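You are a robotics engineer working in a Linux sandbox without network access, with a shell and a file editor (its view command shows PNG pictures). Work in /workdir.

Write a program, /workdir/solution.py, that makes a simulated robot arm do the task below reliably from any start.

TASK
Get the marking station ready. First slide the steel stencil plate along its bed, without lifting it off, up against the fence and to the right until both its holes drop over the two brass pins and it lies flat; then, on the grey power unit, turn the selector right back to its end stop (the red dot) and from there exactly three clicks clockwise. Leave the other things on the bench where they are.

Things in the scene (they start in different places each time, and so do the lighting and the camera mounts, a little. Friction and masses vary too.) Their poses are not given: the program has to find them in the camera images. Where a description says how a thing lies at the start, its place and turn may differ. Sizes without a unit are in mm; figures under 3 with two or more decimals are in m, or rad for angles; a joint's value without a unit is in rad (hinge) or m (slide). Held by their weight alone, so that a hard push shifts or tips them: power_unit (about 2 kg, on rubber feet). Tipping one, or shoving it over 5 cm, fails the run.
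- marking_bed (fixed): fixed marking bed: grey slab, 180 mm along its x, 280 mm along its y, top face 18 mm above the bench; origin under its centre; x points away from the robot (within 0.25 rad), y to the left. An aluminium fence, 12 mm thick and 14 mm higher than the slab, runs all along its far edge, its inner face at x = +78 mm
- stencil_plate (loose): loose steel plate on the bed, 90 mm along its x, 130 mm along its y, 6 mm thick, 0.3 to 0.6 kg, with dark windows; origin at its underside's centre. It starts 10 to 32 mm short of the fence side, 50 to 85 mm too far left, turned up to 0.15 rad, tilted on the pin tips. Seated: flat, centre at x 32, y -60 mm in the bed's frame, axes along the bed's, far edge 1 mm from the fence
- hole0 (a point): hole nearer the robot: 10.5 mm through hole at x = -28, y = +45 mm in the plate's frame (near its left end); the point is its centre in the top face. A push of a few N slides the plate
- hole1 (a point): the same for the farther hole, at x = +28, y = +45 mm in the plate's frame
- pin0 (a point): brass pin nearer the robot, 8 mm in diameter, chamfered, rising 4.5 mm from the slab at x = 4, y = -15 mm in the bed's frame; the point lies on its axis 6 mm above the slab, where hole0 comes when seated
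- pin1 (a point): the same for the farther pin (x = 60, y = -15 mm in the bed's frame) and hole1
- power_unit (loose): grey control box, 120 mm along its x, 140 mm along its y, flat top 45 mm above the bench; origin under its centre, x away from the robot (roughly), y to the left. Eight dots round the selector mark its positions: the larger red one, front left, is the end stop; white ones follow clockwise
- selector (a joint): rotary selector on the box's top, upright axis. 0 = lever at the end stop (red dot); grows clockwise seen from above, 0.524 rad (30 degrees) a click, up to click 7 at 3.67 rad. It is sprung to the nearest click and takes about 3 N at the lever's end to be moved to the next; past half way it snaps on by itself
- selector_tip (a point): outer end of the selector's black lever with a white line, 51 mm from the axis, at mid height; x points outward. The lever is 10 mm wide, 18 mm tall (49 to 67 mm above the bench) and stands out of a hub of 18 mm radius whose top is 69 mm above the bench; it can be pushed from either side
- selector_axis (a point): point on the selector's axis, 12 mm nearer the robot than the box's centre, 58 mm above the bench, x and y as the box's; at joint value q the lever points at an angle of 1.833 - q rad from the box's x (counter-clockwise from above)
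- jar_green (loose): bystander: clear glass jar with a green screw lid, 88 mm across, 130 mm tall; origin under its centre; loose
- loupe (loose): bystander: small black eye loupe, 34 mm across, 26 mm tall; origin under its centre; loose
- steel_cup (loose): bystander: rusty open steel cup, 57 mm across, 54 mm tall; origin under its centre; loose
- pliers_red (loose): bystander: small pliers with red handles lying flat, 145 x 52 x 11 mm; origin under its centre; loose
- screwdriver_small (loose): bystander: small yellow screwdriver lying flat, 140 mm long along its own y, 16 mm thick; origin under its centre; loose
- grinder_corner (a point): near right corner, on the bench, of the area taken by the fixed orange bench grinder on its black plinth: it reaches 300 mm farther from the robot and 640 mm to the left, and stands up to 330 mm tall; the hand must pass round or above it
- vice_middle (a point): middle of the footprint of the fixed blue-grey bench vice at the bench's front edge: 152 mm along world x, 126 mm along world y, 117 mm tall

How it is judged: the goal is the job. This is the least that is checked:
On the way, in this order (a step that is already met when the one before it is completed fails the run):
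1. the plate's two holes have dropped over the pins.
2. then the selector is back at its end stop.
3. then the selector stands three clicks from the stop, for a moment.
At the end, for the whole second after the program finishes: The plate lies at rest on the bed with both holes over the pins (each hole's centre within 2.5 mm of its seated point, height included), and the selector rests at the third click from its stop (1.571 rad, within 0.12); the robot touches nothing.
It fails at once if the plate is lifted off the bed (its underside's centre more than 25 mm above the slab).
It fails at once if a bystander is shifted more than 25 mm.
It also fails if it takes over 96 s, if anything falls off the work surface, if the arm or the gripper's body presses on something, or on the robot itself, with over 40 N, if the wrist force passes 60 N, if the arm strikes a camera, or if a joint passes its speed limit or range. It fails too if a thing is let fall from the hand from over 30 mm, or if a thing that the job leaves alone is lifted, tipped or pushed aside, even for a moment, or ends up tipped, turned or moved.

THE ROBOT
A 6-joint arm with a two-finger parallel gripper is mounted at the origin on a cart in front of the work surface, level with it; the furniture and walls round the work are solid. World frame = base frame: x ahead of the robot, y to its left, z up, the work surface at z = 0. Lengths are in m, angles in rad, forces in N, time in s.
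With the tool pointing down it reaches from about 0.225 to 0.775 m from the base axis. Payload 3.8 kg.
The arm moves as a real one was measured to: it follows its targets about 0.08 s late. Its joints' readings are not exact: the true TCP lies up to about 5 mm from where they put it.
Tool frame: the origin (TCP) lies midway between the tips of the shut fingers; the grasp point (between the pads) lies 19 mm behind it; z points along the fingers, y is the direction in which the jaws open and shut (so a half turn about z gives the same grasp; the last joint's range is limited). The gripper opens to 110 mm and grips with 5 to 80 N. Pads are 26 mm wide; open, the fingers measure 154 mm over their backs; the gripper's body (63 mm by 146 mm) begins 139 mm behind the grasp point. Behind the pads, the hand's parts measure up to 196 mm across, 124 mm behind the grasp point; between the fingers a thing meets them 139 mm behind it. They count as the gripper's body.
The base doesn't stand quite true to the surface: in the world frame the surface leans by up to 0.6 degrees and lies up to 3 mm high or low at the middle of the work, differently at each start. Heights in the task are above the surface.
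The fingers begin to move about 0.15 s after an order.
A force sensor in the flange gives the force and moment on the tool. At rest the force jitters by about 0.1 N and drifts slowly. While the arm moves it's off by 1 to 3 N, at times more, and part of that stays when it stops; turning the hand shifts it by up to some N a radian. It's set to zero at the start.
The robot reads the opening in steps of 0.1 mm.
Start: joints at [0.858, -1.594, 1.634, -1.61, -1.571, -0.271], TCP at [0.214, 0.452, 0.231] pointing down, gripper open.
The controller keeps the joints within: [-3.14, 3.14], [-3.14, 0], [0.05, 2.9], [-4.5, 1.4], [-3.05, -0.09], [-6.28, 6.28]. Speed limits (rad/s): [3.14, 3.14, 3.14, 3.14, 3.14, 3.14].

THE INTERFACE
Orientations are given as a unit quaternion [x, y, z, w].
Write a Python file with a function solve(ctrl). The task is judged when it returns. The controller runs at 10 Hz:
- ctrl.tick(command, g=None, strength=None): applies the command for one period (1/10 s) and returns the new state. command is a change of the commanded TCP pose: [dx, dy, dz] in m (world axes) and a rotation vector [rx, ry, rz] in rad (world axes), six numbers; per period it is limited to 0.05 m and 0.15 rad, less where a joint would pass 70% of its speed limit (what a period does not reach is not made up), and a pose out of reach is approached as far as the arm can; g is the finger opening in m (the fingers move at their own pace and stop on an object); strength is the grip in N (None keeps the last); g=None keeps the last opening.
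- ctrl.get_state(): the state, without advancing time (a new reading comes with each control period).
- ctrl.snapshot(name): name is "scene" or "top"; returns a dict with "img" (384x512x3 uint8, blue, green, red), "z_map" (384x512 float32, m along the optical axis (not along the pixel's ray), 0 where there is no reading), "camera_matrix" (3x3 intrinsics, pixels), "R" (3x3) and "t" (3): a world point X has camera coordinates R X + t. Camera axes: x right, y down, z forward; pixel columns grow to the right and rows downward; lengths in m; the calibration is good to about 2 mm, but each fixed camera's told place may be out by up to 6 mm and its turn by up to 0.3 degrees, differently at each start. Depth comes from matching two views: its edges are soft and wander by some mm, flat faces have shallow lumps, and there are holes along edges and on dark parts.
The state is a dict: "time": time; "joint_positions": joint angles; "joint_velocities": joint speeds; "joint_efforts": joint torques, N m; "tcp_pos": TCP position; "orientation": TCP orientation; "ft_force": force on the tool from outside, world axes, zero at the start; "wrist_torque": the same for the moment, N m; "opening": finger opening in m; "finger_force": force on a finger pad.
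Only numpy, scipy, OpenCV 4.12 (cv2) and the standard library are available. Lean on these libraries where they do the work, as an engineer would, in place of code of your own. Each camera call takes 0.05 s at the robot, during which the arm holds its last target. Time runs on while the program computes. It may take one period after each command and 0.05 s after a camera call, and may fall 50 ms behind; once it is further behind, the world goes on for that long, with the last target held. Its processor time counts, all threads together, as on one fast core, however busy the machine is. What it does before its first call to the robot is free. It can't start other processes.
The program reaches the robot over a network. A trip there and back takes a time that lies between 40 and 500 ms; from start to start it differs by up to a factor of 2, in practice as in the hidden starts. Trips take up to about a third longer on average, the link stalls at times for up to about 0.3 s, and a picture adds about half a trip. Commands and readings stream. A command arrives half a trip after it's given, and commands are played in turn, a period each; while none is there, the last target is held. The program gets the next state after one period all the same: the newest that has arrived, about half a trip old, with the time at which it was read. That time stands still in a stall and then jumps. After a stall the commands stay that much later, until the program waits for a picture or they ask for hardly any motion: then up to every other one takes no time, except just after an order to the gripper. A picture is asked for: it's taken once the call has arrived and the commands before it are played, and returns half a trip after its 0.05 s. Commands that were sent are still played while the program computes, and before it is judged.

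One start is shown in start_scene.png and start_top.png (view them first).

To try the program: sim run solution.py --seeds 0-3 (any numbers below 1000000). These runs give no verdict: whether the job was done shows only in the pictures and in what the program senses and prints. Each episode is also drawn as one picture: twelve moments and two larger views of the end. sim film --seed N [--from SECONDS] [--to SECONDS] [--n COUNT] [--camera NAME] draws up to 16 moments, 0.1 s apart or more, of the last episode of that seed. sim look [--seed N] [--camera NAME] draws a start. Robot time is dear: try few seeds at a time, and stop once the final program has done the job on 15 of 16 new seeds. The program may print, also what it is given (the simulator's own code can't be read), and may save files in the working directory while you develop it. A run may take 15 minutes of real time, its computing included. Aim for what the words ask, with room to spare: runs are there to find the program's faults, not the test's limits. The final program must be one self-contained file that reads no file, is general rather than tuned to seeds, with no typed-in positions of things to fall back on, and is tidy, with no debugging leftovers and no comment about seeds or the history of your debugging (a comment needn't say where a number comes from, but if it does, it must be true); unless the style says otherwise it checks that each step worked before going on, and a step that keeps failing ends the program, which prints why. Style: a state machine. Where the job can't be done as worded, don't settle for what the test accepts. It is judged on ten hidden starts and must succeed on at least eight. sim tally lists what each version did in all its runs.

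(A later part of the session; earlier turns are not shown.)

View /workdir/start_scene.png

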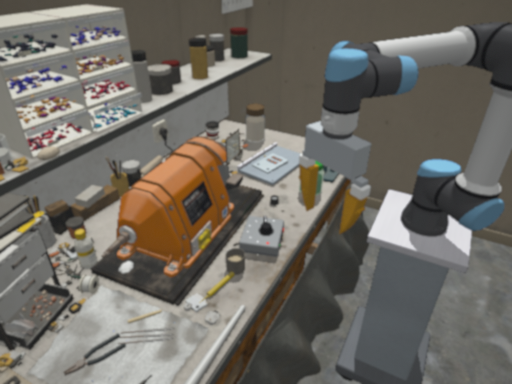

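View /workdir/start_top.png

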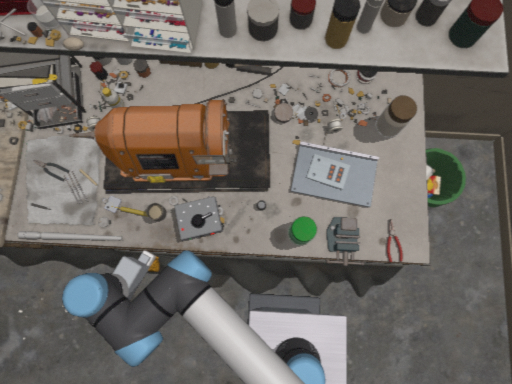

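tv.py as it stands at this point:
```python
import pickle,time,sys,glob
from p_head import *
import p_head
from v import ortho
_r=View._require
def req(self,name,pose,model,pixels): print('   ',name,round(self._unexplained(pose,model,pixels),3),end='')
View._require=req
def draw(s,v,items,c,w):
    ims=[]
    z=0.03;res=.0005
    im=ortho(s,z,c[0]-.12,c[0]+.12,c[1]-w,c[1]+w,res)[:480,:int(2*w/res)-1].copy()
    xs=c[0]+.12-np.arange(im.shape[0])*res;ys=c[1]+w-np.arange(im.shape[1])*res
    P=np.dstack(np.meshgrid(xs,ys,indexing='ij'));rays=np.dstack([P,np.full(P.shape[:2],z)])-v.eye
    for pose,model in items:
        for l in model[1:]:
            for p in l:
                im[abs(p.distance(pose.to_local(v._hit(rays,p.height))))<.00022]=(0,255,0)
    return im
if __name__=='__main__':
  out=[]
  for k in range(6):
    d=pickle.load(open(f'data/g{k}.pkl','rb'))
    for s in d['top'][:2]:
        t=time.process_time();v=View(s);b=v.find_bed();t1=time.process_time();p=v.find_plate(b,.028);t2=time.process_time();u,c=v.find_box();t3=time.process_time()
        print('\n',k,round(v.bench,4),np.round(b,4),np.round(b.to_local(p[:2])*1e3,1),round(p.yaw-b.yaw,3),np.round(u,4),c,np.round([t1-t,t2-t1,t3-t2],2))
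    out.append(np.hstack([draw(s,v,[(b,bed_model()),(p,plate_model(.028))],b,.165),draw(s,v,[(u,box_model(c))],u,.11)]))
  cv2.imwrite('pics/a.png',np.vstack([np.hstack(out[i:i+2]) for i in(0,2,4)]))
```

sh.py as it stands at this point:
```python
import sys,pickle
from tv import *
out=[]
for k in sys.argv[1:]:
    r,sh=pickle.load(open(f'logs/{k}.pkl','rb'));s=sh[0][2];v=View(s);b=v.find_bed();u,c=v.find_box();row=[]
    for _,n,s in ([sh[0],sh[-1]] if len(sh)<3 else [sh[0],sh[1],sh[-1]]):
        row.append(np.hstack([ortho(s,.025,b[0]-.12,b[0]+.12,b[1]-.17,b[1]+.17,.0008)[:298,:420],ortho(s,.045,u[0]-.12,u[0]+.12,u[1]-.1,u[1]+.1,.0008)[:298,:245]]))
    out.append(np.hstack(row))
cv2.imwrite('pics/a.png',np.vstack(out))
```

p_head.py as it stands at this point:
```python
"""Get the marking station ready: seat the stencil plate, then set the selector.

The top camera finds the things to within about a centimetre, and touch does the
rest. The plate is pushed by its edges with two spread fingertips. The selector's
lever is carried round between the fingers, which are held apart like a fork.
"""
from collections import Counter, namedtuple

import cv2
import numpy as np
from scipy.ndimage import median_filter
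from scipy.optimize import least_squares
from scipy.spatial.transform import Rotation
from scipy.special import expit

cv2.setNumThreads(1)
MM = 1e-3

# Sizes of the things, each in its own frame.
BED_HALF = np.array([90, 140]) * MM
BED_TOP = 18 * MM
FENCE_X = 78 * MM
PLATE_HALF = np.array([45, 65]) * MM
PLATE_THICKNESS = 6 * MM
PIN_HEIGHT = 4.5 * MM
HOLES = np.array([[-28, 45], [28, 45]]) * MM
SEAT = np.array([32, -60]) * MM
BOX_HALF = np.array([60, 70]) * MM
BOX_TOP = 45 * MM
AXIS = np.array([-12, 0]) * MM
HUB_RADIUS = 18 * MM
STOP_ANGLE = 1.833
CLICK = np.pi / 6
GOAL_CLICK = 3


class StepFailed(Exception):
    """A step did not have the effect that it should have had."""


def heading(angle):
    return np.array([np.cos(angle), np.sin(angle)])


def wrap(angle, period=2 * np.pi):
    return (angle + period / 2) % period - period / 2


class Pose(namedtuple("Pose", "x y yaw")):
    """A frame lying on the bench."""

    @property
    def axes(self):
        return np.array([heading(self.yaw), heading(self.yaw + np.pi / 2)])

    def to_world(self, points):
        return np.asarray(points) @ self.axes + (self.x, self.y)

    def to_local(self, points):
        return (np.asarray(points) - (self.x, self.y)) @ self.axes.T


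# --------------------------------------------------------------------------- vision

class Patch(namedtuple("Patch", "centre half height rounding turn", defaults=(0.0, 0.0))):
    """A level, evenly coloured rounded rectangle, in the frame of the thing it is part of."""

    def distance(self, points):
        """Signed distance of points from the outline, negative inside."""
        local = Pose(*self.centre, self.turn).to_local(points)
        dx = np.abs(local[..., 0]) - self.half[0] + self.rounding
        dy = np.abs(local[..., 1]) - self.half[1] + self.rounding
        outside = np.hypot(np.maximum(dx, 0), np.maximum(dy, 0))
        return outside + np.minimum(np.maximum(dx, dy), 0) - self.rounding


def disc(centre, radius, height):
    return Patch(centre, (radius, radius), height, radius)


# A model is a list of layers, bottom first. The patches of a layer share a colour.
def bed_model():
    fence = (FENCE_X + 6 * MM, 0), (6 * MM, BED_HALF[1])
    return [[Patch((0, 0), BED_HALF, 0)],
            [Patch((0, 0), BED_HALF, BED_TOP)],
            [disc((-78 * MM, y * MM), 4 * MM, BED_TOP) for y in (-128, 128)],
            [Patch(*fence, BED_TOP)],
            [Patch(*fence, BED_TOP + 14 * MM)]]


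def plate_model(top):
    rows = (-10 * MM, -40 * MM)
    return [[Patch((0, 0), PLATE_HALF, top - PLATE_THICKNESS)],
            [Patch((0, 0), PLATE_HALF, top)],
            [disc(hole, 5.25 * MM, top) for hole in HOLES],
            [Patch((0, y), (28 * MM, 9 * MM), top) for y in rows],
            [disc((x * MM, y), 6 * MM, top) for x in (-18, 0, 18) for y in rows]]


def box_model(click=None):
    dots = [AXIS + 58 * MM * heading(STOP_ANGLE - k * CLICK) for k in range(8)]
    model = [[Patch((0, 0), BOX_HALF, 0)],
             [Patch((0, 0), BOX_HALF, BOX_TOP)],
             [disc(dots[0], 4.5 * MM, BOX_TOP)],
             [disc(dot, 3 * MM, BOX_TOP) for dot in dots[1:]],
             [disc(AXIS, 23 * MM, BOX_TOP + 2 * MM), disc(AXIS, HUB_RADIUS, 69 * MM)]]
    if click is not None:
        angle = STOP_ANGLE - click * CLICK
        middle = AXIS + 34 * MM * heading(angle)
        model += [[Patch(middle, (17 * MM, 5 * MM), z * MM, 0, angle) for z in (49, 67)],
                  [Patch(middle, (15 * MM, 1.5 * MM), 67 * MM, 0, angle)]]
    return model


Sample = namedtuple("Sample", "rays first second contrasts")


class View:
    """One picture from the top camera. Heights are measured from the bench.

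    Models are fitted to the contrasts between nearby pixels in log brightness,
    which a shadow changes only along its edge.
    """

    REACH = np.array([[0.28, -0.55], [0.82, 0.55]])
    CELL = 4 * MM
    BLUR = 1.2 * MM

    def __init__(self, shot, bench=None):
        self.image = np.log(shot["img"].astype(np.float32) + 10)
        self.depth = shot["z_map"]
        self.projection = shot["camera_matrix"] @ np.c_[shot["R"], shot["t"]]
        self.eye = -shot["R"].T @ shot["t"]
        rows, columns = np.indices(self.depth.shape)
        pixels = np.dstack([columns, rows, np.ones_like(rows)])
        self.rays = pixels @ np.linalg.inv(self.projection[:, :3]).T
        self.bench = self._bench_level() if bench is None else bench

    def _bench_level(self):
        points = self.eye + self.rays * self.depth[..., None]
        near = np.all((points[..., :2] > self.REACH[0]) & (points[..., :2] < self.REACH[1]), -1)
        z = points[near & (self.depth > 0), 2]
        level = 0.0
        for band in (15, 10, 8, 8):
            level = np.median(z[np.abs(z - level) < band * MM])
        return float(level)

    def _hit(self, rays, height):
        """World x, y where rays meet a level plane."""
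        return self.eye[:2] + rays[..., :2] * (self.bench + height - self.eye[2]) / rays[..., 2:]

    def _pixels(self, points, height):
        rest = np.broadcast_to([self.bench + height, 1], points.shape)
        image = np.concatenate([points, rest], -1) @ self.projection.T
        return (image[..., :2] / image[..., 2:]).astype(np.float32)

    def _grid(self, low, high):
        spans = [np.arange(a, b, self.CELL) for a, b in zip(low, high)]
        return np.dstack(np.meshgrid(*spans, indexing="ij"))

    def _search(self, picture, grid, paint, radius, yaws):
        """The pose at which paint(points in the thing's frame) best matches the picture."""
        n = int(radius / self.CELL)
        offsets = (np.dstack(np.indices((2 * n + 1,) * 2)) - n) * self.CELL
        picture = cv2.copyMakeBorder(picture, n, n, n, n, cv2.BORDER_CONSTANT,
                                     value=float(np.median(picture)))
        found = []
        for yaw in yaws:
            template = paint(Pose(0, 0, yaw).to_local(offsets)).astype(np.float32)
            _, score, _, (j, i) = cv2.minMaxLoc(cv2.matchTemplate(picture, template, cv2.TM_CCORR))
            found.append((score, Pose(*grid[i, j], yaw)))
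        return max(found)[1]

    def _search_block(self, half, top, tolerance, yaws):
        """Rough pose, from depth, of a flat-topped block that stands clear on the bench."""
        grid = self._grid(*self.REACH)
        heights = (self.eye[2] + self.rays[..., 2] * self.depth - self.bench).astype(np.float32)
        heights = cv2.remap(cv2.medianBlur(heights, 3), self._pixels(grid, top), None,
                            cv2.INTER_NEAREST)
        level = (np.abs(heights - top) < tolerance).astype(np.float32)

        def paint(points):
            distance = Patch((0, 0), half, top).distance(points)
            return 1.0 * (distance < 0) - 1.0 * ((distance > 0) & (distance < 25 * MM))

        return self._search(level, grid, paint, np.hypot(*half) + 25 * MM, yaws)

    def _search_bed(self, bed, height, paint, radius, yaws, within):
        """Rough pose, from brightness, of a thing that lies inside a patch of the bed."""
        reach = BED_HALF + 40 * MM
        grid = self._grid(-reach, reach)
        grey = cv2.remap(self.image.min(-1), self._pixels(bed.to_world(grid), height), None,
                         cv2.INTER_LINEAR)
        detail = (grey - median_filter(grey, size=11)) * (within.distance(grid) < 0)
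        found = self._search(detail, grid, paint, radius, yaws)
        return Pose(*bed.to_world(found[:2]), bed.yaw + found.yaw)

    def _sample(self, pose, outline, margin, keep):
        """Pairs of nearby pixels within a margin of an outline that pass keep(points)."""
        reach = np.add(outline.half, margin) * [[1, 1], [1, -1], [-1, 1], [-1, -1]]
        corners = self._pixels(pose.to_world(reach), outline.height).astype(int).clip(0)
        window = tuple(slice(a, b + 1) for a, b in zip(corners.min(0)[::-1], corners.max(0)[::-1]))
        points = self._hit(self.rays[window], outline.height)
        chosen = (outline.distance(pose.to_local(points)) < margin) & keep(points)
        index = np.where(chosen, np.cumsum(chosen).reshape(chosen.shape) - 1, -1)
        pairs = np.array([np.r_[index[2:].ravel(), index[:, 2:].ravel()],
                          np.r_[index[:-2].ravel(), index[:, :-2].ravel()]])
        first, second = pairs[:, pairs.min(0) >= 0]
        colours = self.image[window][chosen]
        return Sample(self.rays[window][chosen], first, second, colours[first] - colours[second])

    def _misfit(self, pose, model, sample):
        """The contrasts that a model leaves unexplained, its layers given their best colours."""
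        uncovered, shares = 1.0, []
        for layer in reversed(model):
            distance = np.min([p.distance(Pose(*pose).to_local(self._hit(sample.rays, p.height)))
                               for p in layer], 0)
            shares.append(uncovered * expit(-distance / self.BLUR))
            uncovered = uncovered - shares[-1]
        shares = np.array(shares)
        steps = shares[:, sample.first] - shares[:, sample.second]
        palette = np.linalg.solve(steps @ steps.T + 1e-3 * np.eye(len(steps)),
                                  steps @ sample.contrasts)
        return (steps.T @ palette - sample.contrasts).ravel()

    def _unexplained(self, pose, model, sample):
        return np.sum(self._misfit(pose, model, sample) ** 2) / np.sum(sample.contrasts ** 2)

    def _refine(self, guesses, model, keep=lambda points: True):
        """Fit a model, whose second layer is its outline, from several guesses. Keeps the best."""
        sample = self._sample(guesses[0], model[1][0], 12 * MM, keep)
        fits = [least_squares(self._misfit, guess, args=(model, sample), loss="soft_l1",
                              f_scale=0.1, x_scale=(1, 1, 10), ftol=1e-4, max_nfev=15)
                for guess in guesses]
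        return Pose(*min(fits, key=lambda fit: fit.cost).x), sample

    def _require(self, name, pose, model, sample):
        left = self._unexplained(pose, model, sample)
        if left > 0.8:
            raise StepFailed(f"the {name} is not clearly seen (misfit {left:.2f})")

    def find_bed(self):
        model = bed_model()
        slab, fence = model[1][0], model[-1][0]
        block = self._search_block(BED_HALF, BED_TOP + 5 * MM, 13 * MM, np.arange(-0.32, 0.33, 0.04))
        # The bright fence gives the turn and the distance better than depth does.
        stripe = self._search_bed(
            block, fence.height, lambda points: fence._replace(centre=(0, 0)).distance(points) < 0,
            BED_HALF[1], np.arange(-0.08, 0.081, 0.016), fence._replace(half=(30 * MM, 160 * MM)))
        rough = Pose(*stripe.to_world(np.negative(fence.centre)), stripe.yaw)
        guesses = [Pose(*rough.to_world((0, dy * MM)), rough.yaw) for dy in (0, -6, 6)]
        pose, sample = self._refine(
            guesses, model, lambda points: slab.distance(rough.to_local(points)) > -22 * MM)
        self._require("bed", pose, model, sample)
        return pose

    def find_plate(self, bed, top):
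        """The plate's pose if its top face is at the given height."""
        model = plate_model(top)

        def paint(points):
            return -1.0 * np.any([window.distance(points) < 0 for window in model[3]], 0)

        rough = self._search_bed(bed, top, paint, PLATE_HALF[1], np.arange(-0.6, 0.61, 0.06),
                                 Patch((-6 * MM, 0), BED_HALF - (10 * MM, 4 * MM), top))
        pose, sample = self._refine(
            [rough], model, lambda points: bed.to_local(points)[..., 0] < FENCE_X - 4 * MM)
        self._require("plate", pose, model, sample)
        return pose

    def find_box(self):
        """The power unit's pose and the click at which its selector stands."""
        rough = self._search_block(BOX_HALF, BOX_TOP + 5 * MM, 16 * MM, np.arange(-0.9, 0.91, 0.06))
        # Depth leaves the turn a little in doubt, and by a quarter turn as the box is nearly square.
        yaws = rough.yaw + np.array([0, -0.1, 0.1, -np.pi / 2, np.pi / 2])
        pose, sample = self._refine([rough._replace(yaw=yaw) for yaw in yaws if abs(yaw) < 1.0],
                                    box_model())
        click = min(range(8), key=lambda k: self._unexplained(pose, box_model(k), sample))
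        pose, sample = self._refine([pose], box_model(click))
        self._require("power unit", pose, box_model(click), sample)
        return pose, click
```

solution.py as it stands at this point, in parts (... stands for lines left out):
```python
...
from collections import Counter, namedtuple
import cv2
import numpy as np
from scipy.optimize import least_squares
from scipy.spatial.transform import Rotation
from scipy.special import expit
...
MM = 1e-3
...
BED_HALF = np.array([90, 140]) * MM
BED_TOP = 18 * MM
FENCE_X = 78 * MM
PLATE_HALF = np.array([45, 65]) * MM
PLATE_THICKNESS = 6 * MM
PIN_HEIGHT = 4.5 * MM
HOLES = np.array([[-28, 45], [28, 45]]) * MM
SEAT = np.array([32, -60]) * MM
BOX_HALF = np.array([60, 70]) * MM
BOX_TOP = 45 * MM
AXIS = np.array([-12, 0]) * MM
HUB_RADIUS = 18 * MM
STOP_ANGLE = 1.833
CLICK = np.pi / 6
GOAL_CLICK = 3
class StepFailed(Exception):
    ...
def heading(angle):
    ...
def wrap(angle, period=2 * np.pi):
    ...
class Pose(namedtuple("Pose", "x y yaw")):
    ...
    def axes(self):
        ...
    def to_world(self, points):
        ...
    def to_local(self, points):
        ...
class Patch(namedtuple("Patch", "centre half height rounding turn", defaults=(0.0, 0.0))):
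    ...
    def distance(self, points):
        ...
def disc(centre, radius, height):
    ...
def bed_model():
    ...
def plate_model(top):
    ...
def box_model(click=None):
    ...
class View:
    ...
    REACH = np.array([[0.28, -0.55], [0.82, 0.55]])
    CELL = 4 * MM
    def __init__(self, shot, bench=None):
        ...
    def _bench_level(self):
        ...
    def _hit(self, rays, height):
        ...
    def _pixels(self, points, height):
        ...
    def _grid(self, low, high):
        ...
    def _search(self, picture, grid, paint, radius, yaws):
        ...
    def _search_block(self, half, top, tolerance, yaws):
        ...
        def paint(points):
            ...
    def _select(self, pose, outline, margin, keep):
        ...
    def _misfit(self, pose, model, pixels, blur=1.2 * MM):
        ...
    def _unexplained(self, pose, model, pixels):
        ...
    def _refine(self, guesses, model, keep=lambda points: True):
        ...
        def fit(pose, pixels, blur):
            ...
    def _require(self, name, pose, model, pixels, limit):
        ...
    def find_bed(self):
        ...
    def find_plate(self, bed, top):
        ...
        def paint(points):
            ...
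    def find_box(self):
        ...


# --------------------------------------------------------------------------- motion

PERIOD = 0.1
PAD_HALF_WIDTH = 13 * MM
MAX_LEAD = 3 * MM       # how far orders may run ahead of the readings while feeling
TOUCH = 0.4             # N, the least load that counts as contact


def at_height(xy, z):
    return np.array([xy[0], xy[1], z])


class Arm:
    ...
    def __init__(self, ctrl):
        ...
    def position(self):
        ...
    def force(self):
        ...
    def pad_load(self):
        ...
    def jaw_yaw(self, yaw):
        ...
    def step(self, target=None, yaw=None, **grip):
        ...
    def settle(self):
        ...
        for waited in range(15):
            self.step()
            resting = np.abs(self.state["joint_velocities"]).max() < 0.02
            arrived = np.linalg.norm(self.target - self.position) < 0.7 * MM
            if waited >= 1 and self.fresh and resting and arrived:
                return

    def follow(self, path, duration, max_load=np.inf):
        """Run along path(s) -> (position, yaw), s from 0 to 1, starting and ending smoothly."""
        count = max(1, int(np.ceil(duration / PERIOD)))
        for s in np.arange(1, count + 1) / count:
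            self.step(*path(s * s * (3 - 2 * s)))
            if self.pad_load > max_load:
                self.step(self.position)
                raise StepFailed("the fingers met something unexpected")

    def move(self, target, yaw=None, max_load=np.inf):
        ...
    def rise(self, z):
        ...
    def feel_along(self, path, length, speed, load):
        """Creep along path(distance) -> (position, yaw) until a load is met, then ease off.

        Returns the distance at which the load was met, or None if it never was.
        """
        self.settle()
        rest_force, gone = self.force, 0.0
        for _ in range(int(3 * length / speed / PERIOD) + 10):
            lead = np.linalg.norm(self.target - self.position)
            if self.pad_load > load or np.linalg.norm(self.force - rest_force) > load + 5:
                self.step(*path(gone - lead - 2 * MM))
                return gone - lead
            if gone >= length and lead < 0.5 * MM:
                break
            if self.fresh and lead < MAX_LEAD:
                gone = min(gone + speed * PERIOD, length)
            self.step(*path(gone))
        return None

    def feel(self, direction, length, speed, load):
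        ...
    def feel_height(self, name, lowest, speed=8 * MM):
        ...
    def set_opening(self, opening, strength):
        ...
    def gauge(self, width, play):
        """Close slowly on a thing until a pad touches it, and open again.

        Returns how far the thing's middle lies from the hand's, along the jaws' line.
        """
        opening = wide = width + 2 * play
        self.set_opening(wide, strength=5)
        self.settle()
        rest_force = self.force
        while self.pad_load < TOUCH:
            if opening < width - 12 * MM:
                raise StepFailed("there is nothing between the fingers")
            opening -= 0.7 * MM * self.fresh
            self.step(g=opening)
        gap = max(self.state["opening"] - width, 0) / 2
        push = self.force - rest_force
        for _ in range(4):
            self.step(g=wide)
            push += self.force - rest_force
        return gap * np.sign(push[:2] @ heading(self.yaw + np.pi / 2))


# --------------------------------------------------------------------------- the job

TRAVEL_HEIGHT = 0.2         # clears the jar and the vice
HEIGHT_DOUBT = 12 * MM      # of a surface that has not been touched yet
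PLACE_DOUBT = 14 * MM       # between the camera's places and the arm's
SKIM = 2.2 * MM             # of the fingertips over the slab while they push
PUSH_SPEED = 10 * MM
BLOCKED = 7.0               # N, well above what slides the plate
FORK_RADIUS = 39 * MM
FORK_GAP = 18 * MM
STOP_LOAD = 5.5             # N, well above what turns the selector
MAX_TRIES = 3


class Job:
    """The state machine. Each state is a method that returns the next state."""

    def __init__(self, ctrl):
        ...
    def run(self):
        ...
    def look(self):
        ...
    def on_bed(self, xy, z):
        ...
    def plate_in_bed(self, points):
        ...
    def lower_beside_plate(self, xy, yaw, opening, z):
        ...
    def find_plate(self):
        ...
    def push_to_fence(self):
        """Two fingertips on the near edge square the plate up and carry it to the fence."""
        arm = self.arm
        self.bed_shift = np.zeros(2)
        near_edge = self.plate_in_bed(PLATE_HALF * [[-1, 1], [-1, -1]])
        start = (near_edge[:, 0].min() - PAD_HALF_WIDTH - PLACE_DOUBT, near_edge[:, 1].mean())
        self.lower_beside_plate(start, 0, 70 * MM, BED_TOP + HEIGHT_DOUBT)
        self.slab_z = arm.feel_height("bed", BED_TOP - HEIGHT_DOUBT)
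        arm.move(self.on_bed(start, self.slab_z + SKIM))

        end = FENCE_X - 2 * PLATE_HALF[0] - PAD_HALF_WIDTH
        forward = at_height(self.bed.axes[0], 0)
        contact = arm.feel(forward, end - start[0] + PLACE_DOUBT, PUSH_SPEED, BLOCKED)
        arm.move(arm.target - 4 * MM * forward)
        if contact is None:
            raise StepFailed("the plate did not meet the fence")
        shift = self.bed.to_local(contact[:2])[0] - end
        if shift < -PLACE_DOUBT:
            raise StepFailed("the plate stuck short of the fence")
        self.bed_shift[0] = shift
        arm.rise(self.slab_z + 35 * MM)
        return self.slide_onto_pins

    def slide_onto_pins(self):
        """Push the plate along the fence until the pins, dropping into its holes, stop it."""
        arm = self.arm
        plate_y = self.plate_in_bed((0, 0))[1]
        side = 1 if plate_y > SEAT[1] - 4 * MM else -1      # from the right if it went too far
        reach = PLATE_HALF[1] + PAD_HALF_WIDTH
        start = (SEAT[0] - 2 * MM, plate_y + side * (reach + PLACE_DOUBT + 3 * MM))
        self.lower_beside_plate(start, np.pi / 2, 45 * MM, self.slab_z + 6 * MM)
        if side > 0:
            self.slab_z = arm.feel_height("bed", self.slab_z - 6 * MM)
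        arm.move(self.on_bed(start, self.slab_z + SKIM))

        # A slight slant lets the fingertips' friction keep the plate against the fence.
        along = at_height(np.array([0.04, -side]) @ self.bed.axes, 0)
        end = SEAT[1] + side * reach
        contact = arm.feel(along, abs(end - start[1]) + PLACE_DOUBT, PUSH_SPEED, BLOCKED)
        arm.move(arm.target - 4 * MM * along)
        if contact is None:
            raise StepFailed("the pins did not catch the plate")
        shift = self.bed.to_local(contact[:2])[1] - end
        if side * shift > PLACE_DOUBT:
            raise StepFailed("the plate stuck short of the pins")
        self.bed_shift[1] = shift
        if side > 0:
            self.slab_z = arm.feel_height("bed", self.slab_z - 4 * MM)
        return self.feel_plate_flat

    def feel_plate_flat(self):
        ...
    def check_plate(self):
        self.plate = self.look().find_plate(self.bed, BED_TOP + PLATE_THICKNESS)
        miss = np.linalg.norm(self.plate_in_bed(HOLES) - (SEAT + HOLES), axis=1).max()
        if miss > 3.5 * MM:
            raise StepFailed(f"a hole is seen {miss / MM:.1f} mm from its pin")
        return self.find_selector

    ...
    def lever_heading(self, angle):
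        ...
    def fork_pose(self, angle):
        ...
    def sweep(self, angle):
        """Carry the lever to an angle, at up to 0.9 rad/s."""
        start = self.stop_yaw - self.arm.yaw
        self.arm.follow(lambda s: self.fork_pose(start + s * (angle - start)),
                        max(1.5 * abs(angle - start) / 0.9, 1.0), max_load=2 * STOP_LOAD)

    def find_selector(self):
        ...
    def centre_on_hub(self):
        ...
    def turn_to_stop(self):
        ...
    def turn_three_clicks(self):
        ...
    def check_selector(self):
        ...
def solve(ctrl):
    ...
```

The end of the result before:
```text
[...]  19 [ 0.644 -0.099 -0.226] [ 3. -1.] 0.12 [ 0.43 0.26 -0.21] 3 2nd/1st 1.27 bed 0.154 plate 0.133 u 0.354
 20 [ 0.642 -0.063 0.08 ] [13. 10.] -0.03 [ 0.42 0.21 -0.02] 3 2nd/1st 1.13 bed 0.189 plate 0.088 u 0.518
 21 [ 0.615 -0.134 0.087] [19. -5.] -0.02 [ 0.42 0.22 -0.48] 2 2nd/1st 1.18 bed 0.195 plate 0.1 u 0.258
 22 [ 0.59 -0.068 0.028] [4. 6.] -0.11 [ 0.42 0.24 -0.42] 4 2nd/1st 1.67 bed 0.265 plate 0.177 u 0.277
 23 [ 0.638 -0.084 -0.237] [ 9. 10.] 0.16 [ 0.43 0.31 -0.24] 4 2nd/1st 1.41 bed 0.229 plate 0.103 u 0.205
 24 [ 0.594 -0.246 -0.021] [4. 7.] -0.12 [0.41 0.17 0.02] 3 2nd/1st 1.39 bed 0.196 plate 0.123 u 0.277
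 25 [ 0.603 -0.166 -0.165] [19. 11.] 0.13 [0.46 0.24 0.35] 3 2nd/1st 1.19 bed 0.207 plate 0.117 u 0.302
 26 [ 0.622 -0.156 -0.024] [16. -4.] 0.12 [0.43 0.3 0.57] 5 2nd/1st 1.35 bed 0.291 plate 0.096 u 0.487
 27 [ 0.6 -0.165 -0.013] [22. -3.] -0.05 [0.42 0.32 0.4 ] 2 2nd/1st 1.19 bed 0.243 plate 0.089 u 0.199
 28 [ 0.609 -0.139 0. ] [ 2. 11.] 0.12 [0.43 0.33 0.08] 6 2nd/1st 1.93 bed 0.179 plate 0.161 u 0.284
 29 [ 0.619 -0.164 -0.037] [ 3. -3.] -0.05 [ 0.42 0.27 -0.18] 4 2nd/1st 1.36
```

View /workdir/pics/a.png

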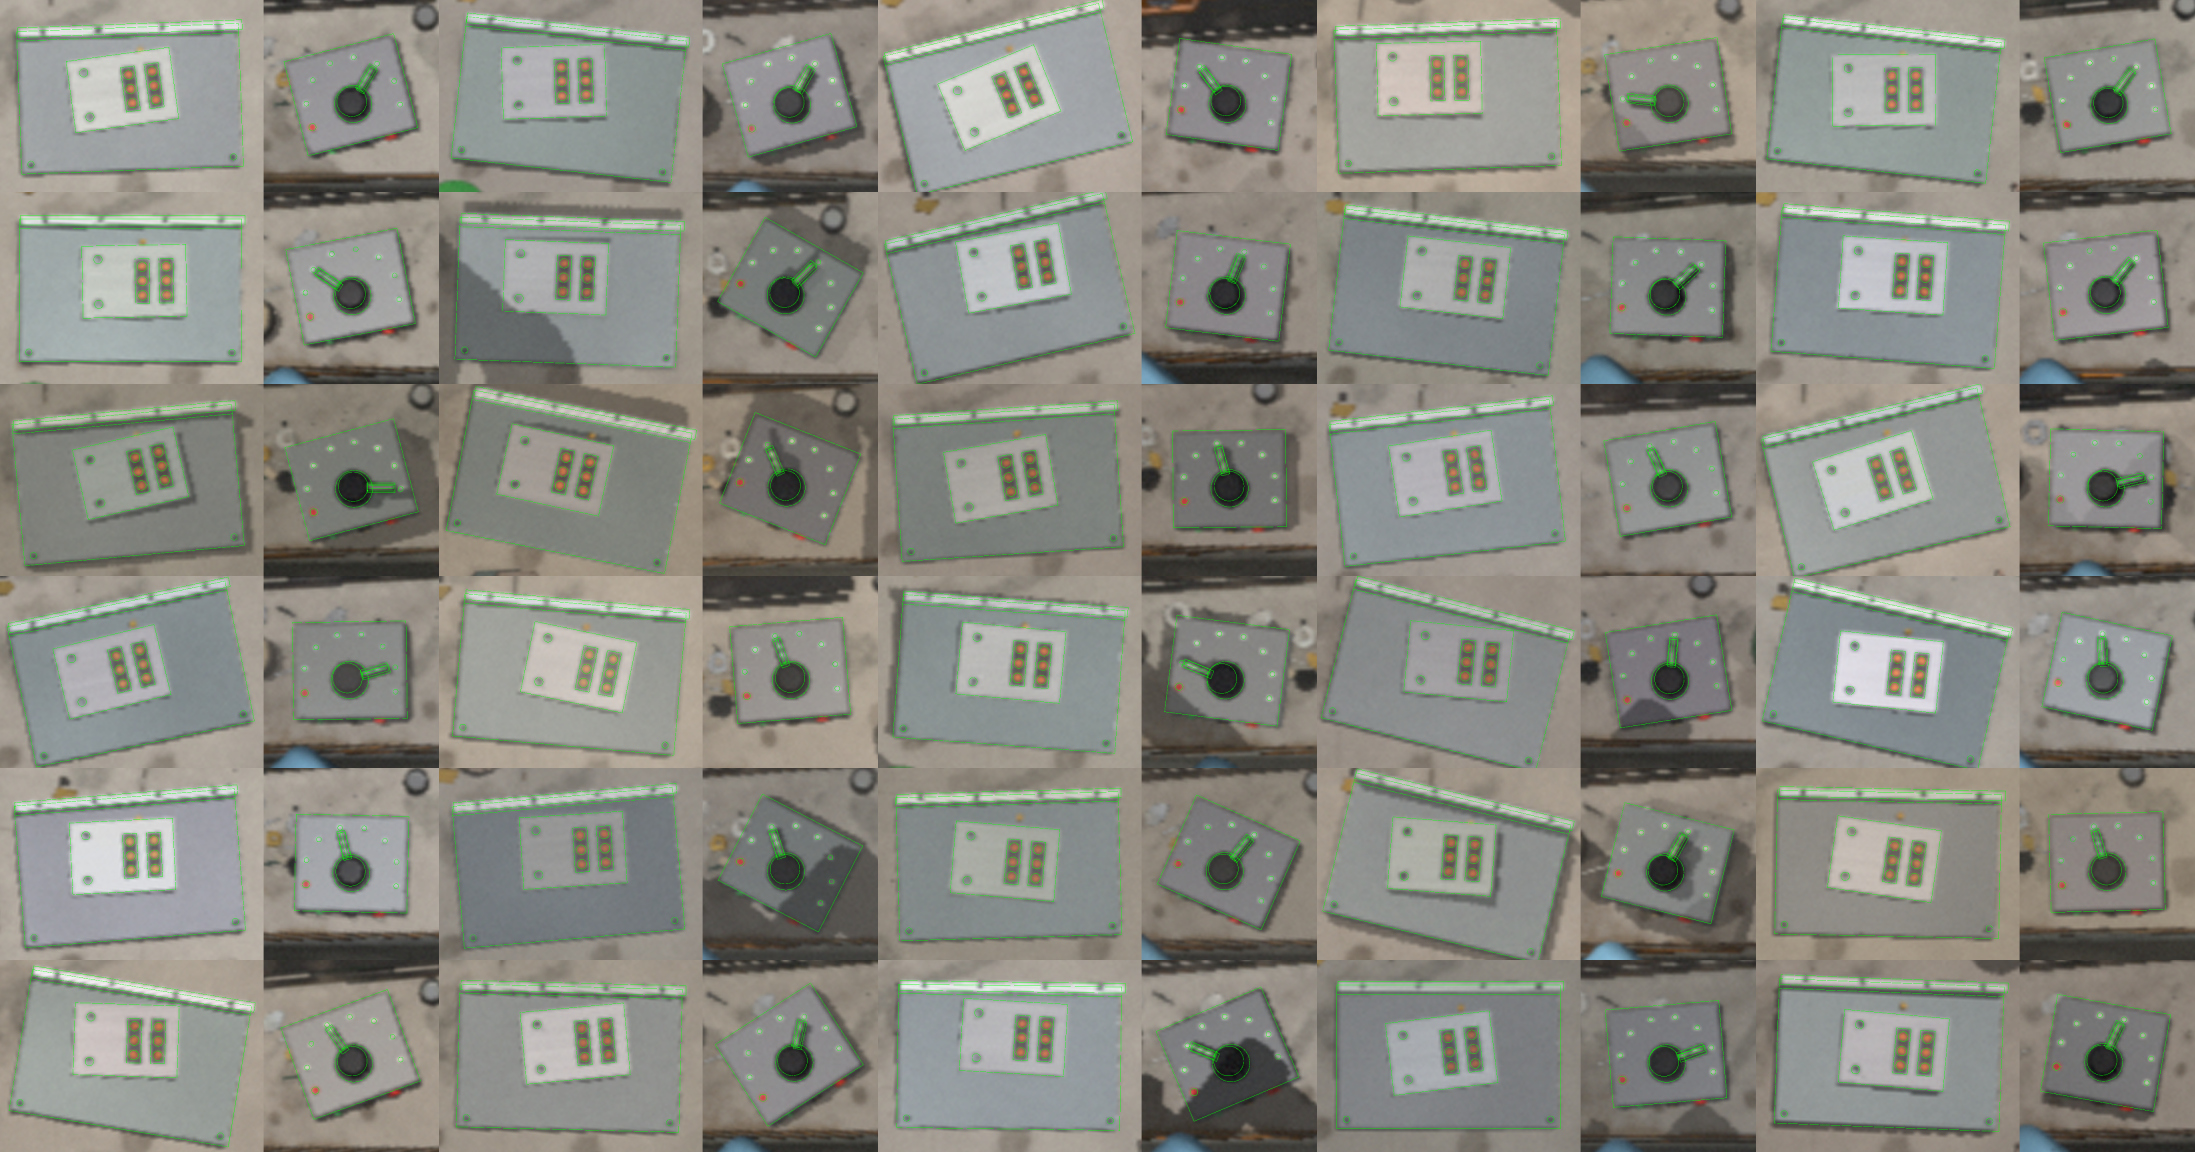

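```bash
cd /workdir; export OPENBLAS_NUM_THREADS=1; python3 - <<'E'
from tv import *
acc=[]
for f in sorted(glob.glob('d2/*')):
    s=pickle.load(open(f,'rb'));v=View(s);b=v.find_bed()
    y=np.arange(-.14,.14,.001);P=b.to_world(np.c_[np.full_like(y,.084),y])[None]
    acc.append(cv2.remap(v.image[...,1],v._pixels(P,.032),None,1)[0])
from scipy.signal import find_peaks
m=np.mean(acc,0);print('\n',y[find_peaks(-m,prominence=.05)[0]])
E
python3 - <<'E'
s=open('/workdir/p_head.py').read()
s=s.replace('''            [Patch(*fence, BED_TOP + 14 * MM)]]''','''            [Patch(*fence, FENCE_TOP)],
            [disc((FENCE_X + 6 * MM, y * MM), 3 * MM, FENCE_TOP) for y in (-110, -40, 40, 110)]]''').replace("FENCE_X = 78 * MM\n","FENCE_X = 78 * MM\nFENCE_TOP = 32 * MM\n").replace("model[1][0], model[-1][0]","model[1][0], model[4][0]").replace('loss="soft_l1"','loss="cauchy"').replace("f_scale=0.1,","f_scale=0.08,")
open('/workdir/p_head.py','w').write(s)
E
cat > tv3.py <<'E'
from tv import *
View._require=lambda *a:None
rng=np.random.default_rng(0);bad=0;n=0
for f in sorted(glob.glob('d2/*')):
    s=pickle.load(open(f,'rb'));v=View(s);b=v.find_bed();p=v.find_plate(b,.0285);u,c=v.find_box()
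    print(f[3:5],np.round(b,4),np.round(b.to_local(p[:2])*1e3),np.round(u,3),c)
    for t in range(3):
        m=np.zeros((384,512),np.float32)
        for q in(b,u):
            c0=v._pixels(np.array([q[:2]]),.03)[0]+rng.normal(0,18,2)
            cv2.ellipse(m,(tuple(map(float,c0)),tuple(rng.uniform(30,80,2)),rng.uniform(0,180)),1,-1)
        s2=dict(s,img=(s['img']*(1-.5*cv2.GaussianBlur(m,(0,0),.7))[...,None]).astype(np.uint8))
        w=View(s2);b2=w.find_bed();p2=w.find_plate(b2,.0285);u2,c2=w.find_box()
        e=[np.linalg.norm((np.array(a)-a2)*(1e3,1e3,100)) for a,a2 in((b,b2),(p,p2),(u,u2))];n+=1
        if max(e)>2.5 or c!=c2: bad+=1;print('   BAD',np.round(e,1),c,c2)
print(bad,n)
E
python3 tv3.py
```

```text
    bed 0.226    bed 0.192    bed 0.177    bed 0.191    bed 0.147    bed 0.157    bed 0.37    bed 0.222    bed 0.163    bed 0.223    bed 0.276    bed 0.289    bed 0.229    bed 0.175    bed 0.187    bed 0.204    bed 0.169    bed 0.386    bed 0.147    bed 0.149    bed 0.154    bed 0.189    bed 0.195    bed 0.265    bed 0.229    bed 0.196    bed 0.207    bed 0.291    bed 0.243    bed 0.179
 [-0.11  -0.041  0.039  0.109]
00 [ 0.6099 -0.1581  0.0359] [ 9. 12.] [0.43  0.237 0.254] 5
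01 [ 0.6107 -0.0971 -0.111 ] [17. 23.] [0.435 0.334 0.272] 5
02 [ 0.6094 -0.1202  0.2412] [ 2. 13.] [ 0.468  0.276 -0.141] 2
03 [ 0.6263 -0.1875  0.0355] [22. 25.] [0.411 0.202 0.152] 1
04 [ 0.5911 -0.1754 -0.1112] [11.  4.] [0.431 0.184 0.168] 5
05 [ 0.6076 -0.0958 -0.0015] [ 9. -3.] [0.437 0.29  0.191] 2
06 [ 0.6001 -0.1867 -0.0362] [15. 18.] [ 0.437  0.185 -0.517] 4
07 [ 0.627  -0.0824  0.23  ] [22. -8.] [ 0.414  0.255 -0.115] 4
08 [ 0.6291 -0.1181 -0.1156] [17. -7.] [ 0.436  0.296 -0.03 ] 5
09 [ 0.6155 -0.1359 -0.0779] [13. -3.] [0.428 0.278 0.114] 5
10 [ 0.6181 -0.1798  0.0912] [12. -2.] [0.407 0.198 0.26 ] 7
11 [ 0.5832 -0.2319 -0.195 ] [ 8. 23.] [ 0.431  0.2   -0.375] 2
12 [ 0.5971 -0.1174  0.0665] [ 3. 11.] [0.416 0.182 0.01 ] 3
13 [ 0.6494 -0.1036  0.1138] [10.  3.] [0.456 0.283 0.172] 3
14 [ 0.6223 -0.1804  0.2353] [ 5. 18.] [ 0.429  0.343 -0.024] 6
15 [ 0.6211 -0.137   0.2081] [ 5. 25.] [0.421 0.315 0.015] 6
16 [ 0.6257 -0.1369 -0.0877] [ 7. -9.] [0.457 0.195 0.084] 3
17 [ 0.5945 -0.0942 -0.074 ] [12.  0.] [ 0.423  0.378 -0.127] 1
18 [ 0.619  -0.208  -0.2471] [19. -9.] [0.413 0.178 0.159] 4
19 [ 0.6442 -0.0988 -0.2263] [ 3. -0.] [ 0.432  0.258 -0.212] 3
20 [ 0.6421 -0.063   0.0796] [13. 10.] [ 0.418  0.206 -0.02 ] 3
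21 [ 0.6153 -0.1344  0.0868] [19. -5.] [ 0.421  0.216 -0.478] 2
22 [ 0.5901 -0.0677  0.0281] [4. 6.] [ 0.421  0.244 -0.415] 4
23 [ 0.6377 -0.0849 -0.2378] [ 9. 11.] [ 0.435  0.311 -0.245] 4
24 [ 0.5938 -0.2459 -0.0197] [4. 7.] [0.409 0.169 0.025] 3
25 [ 0.6032 -0.1657 -0.1651] [19. 11.] [0.456 0.238 0.347] 3
26 [ 0.6223 -0.1564 -0.0246] [16. -4.] [0.428 0.303 0.574] 5
27 [ 0.6001 -0.1654 -0.0134] [22. -3.] [0.424 0.316 0.4  ] 2
28 [ 6.095e-01 -1.387e-01  4.000e-04] [ 2. 11.] [0.433 0.326 0.085] 6
29 [ 0.6192 -0.1644 -0.0366] [ 3. -3.] [ 0.422  0.27  -0.18 ] 4
0 90
```

```bash
cd /workdir; export OPENBLAS_NUM_THREADS=1; python3 - <<'E'
from tv import *
o=[]
for k in (17,23,10,6):
    s=pickle.load(open(f'd2/{k:02d}.pkl','rb'));v=View(s);b=v.find_bed();m=bed_model()
    sm=v._sample(b,m[1][0],.012,lambda p:m[1][0].distance(b.to_local(p))>-.022)
    print([round(float(np.log1p((v._misfit(Pose(*b.to_world((0,d*1e-3)),b.yaw),m,sm)/.08)**2).sum())) for d in range(-12,13,2)])
    o.append(draw(s,v,[(b,m)],b,.165))
cv2.imwrite('pics/a.png',np.vstack([np.hstack(o[:2]),np.hstack(o[2:])]))
E
```

View /workdir/pics/a.png

```text
    bed 0.353[5712, 5674, 5645, 5571, 5312, 4924, 4622, 4775, 4979, 5264, 5483, 5557, 5573]
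    bed 0.239[6953, 6929, 6852, 6689, 6438, 5883, 5596, 5800, 6215, 6550, 6712, 6796, 6805]
    bed 0.246[6511, 6503, 6457, 6227, 5910, 5414, 5162, 5385, 5649, 5943, 6151, 6133, 6007]
    bed 0.314[5528, 5583, 5567, 5404, 5039, 4533, 4050, 4388, 4901, 5213, 5375, 5387, 5351]
```

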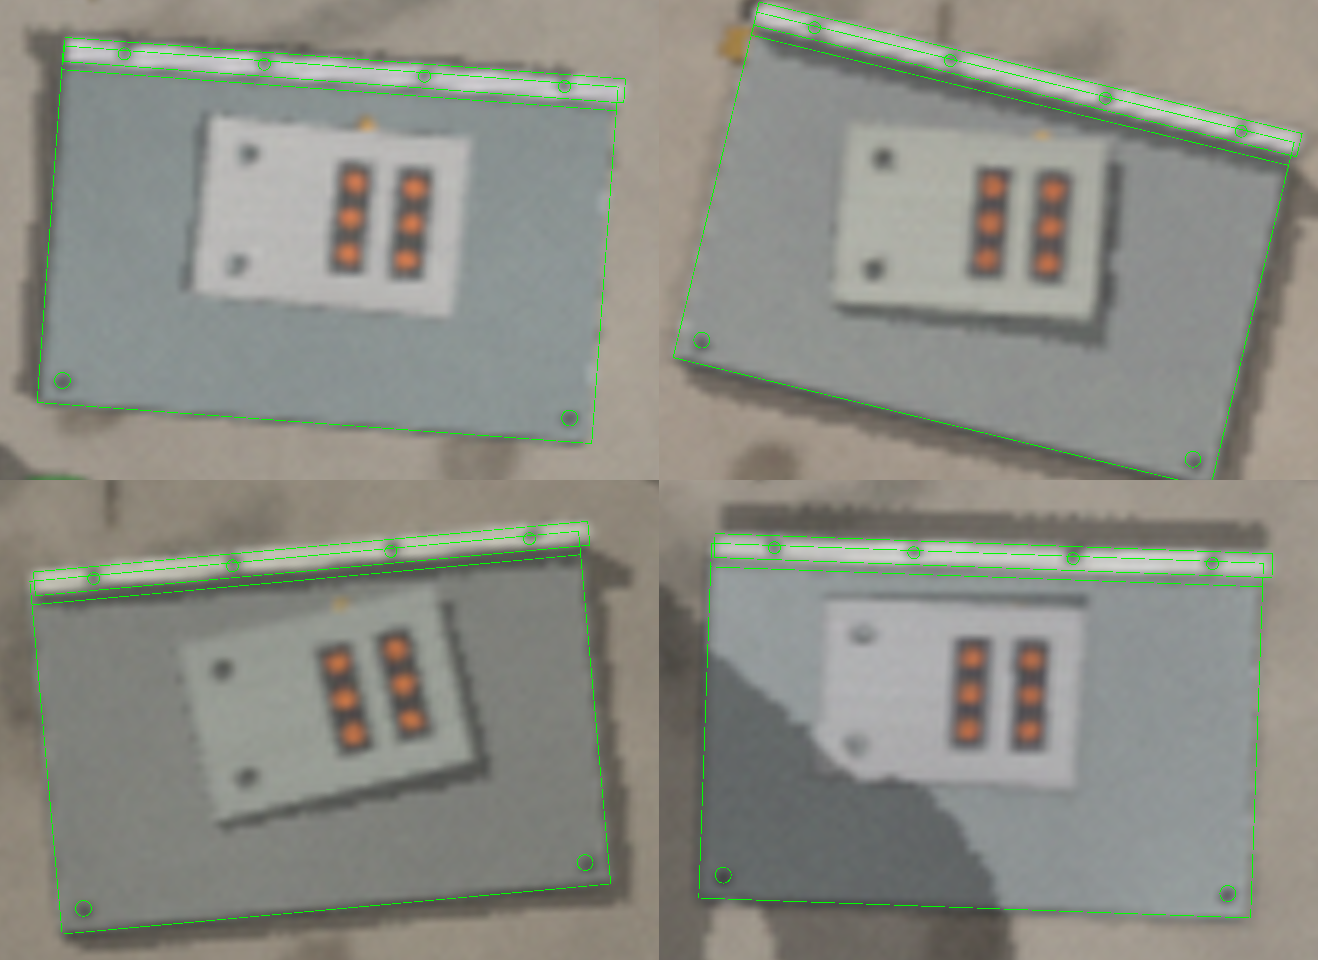

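```bash
cd /workdir; python3 - <<'E'
s=open('p_arm.py').read()
def rep(a,b):
    global s
    assert a in s,a
    s=s.replace(a,b)
rep('''    def follow(self''','''    def await_release(self):
        """Wait until the readings show the pads free again."""
        for _ in range(8):
            if self.pad_load < TOUCH:
                return
            self.step()

    def follow(self''')
rep('''lead - 2 * MM))
''','''lead - 2 * MM))
                self.await_release()
''')
a=s.index("        rest_force = self.force\n        while");b=s.index("\n\n# ------",a)
s=s[:a]+'''        forces = [self.force]
        while self.pad_load < 1.5:
            if opening < width - 12 * MM:
                raise StepFailed("there is nothing between the fingers")
            opening -= 0.8 * MM * self.fresh
            self.step(g=opening)
            forces.append(self.force)
        gap = (self.state["opening"] + JAW_FLEX * self.pad_load - width) / 2
        # The wrist tells which of the pads is touching.
        rest_force, push = np.median(forces, 0), np.zeros(3)
        for _ in range(10):
            push += self.pad_load * (self.force - rest_force)
            self.step(g=wide)
            if self.pad_load < TOUCH:
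                break
        return max(gap, 0) * np.sign(push[:2] @ heading(self.yaw + np.pi / 2))
'''+s[b:]
rep("TOUCH = 0.4 ","JAW_FLEX = 0.8 * MM     # by which the opening gives way per N on a pad\nTOUCH = 0.4 ")
rep("STOP_LOAD = 5.5             # N, well above what turns the selector","STOP_LOAD = 5.0             # N, above what turns the selector slowly")
rep("max_load=2 * STOP_LOAD","max_load=SNAGGED")
rep("MAX_TRIES = 3","SNAGGED = 12.0              # N, well above what turns it briskly\nMAX_TRIES = 3")
rep("miss > 3.5 * MM","miss > 5 * MM")
rep("end - start[0] + PLACE_DOUBT,","end - start[0] + OVERRUN,")
rep("abs(end - start[1]) + PLACE_DOUBT,","abs(end - start[1]) + OVERRUN,")
rep("SKIM = 2.2","OVERRUN = 20 * MM           # by which a push may pass the place where it should be stopped\nSKIM = 2.2")
open('p_arm.py','w').write(s)
E
cat p_head.py p_arm.py > solution.py; cat solution.py dbg.py log.py > t.py; sim run t.py --seeds 116-118;  sim run t.py --seeds 102; python3 sh.py 3 4 5 6 >/dev/null
```

View /workdir/pics/a.png

```text
seed 116: ran (62.03 s, 1.08 s of it while the program computed)
  peaks (forces smoothed over 0.04 s; joint_speed as a share of its limit): {'wrist_N': 21.4, 'joint_speed': 0.38}
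  printed:
    0.1 find_plate max 0.0N bed [ 0.626 -0.137 -0.088] plate [ 7.4 -8.7] -0.117
    13.0 push_to_fence max 21.7N 
    26.0 slide_onto_pins max 11.5N shift [ 5.7 -2.9] slab 20.1
    28.5 feel_plate_flat max 8.0N proud 0.1
    32.0 check_plate max 0.0N bed [ 0.626 -0.137 -0.088] plate [ 31.9 -61.7] -0.002
    32.5 find_selector max 0.0N [0.457 0.195 0.084] click 3
    46.4 centre_on_hub max 9.2N axis-guess [-4.9  1.7] z 55.2
    54.2 turn_to_stop max 6.2N stop at 0.144
    57.8 turn_three_clicks max 5.1N 
    59.9 check_selector max 0.0N click 3 box moved [-0.4 -0.1  1.6]
    The plate is seated and the selector stands three clicks from its stop.
    log 4
seed 117: ran (58.17 s, 1.04 s of it while the program computed)
  peaks (forces smoothed over 0.04 s; joint_speed as a share of its limit): {'wrist_N': 19.14, 'joint_speed': 0.38}
  printed:
    0.1 find_plate max 0.0N bed [ 0.595 -0.094 -0.074] plate [11.5  0.5] -0.017
    11.9 push_to_fence max 17.8N 
    26.9 slide_onto_pins max 14.9N shift [ 7.4 -2.9] slab 17.1
    29.6 feel_plate_flat max 14.1N proud -0.3
    32.9 check_plate max 0.0N bed [ 0.595 -0.094 -0.074] plate [ 32.3 -61.4] 0.002
    33.3 find_selector max 0.0N [ 0.423  0.378 -0.128] click 1
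    44.5 centre_on_hub max 12.6N axis-guess [-6.7  1.8] z 55.4
    50.7 turn_to_stop max 6.1N stop at 0.158
    54.3 turn_three_clicks max 5.3N 
    56.1 check_selector max 0.0N click 3 box moved [-0.4  0.3 10.4]
    The plate is seated and the selector stands three clicks from its stop.
    log 3
seed 118: ran (96.07 s, 1.06 s of it while the program computed)
  peaks (forces smoothed over 0.04 s; joint_speed as a share of its limit): {'wrist_N': 17.8, 'joint_speed': 0.4}
  printed:
    0.1 find_plate max 0.0N bed [ 0.619 -0.208 -0.247] plate [18.6 -9.4] 0.149
    12.9 push_to_fence max 15.1N 
    26.0 slide_onto_pins max 13.3N shift [4.6 0.9] slab 15.8
    28.7 feel_plate_flat max 11.2N proud -0.4
    32.4 check_plate max 0.0N bed [ 0.619 -0.208 -0.247] plate [ 32.  -62.1] -0.000
    32.7 find_selector max 0.0N [0.413 0.178 0.159] click 4
    47.4 centre_on_hub max 10.0N axis-guess [-2.9  1.2] z 52.1
    65.9 turn_to_stop max 4.8N stop at 0.308
    turn_to_stop failed: the end stop was not felt
    67.8 find_selector max 0.0N [0.41  0.176 0.192] click 0
    82.3 centre_on_hub max 12.6N axis-guess [-3.   1.7] z 51.9
    88.2 turn_to_stop max 5.3N stop at 0.150
    92.0 turn_three_clicks max 4.0N 
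    94.0 check_selector max 0.0N click 3 box moved [-0.1 -0.1  5.5]
    The plate is seated and the selector stands three clicks from its stop.
    log 5
seed 116 drawn, picture: /workdir/pics/film_42_116.png
seed 117 drawn, picture: /workdir/pics/film_42_117.png
seed 118 drawn, picture: /workdir/pics/film_42_118.png
3 run
seed 102: ran (66.53 s, 0.99 s of it while the program computed)
  peaks (forces smoothed over 0.04 s; joint_speed as a share of its limit): {'wrist_N': 19.57, 'joint_speed': 0.38}
  printed:
    0.1 find_plate max 0.0N bed [ 0.611 -0.097 -0.111] plate [17.3 22.7] 0.143
    11.6 push_to_fence max 18.7N 
    29.0 slide_onto_pins max 16.0N shift [-5.6 -3.9] slab 14.5
    31.7 feel_plate_flat max 15.2N proud -0.3
    35.0 check_plate max 0.0N bed [ 0.611 -0.097 -0.111] plate [ 32.8 -61.5] -0.006
    35.3 find_selector max 0.0N [0.435 0.334 0.271] click 5
    49.7 centre_on_hub max 8.7N axis-guess [-2.3  0.7] z 52.5
    59.0 turn_to_stop max 6.0N stop at 0.149
    62.6 turn_three_clicks max 4.4N 
    64.5 check_selector max 0.0N click 3 box moved [-0.2 -0.1  2.6]
    The plate is seated and the selector stands three clicks from its stop.
    log 6
seed 102 drawn, picture: /workdir/pics/film_43_102.png
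1 run
```

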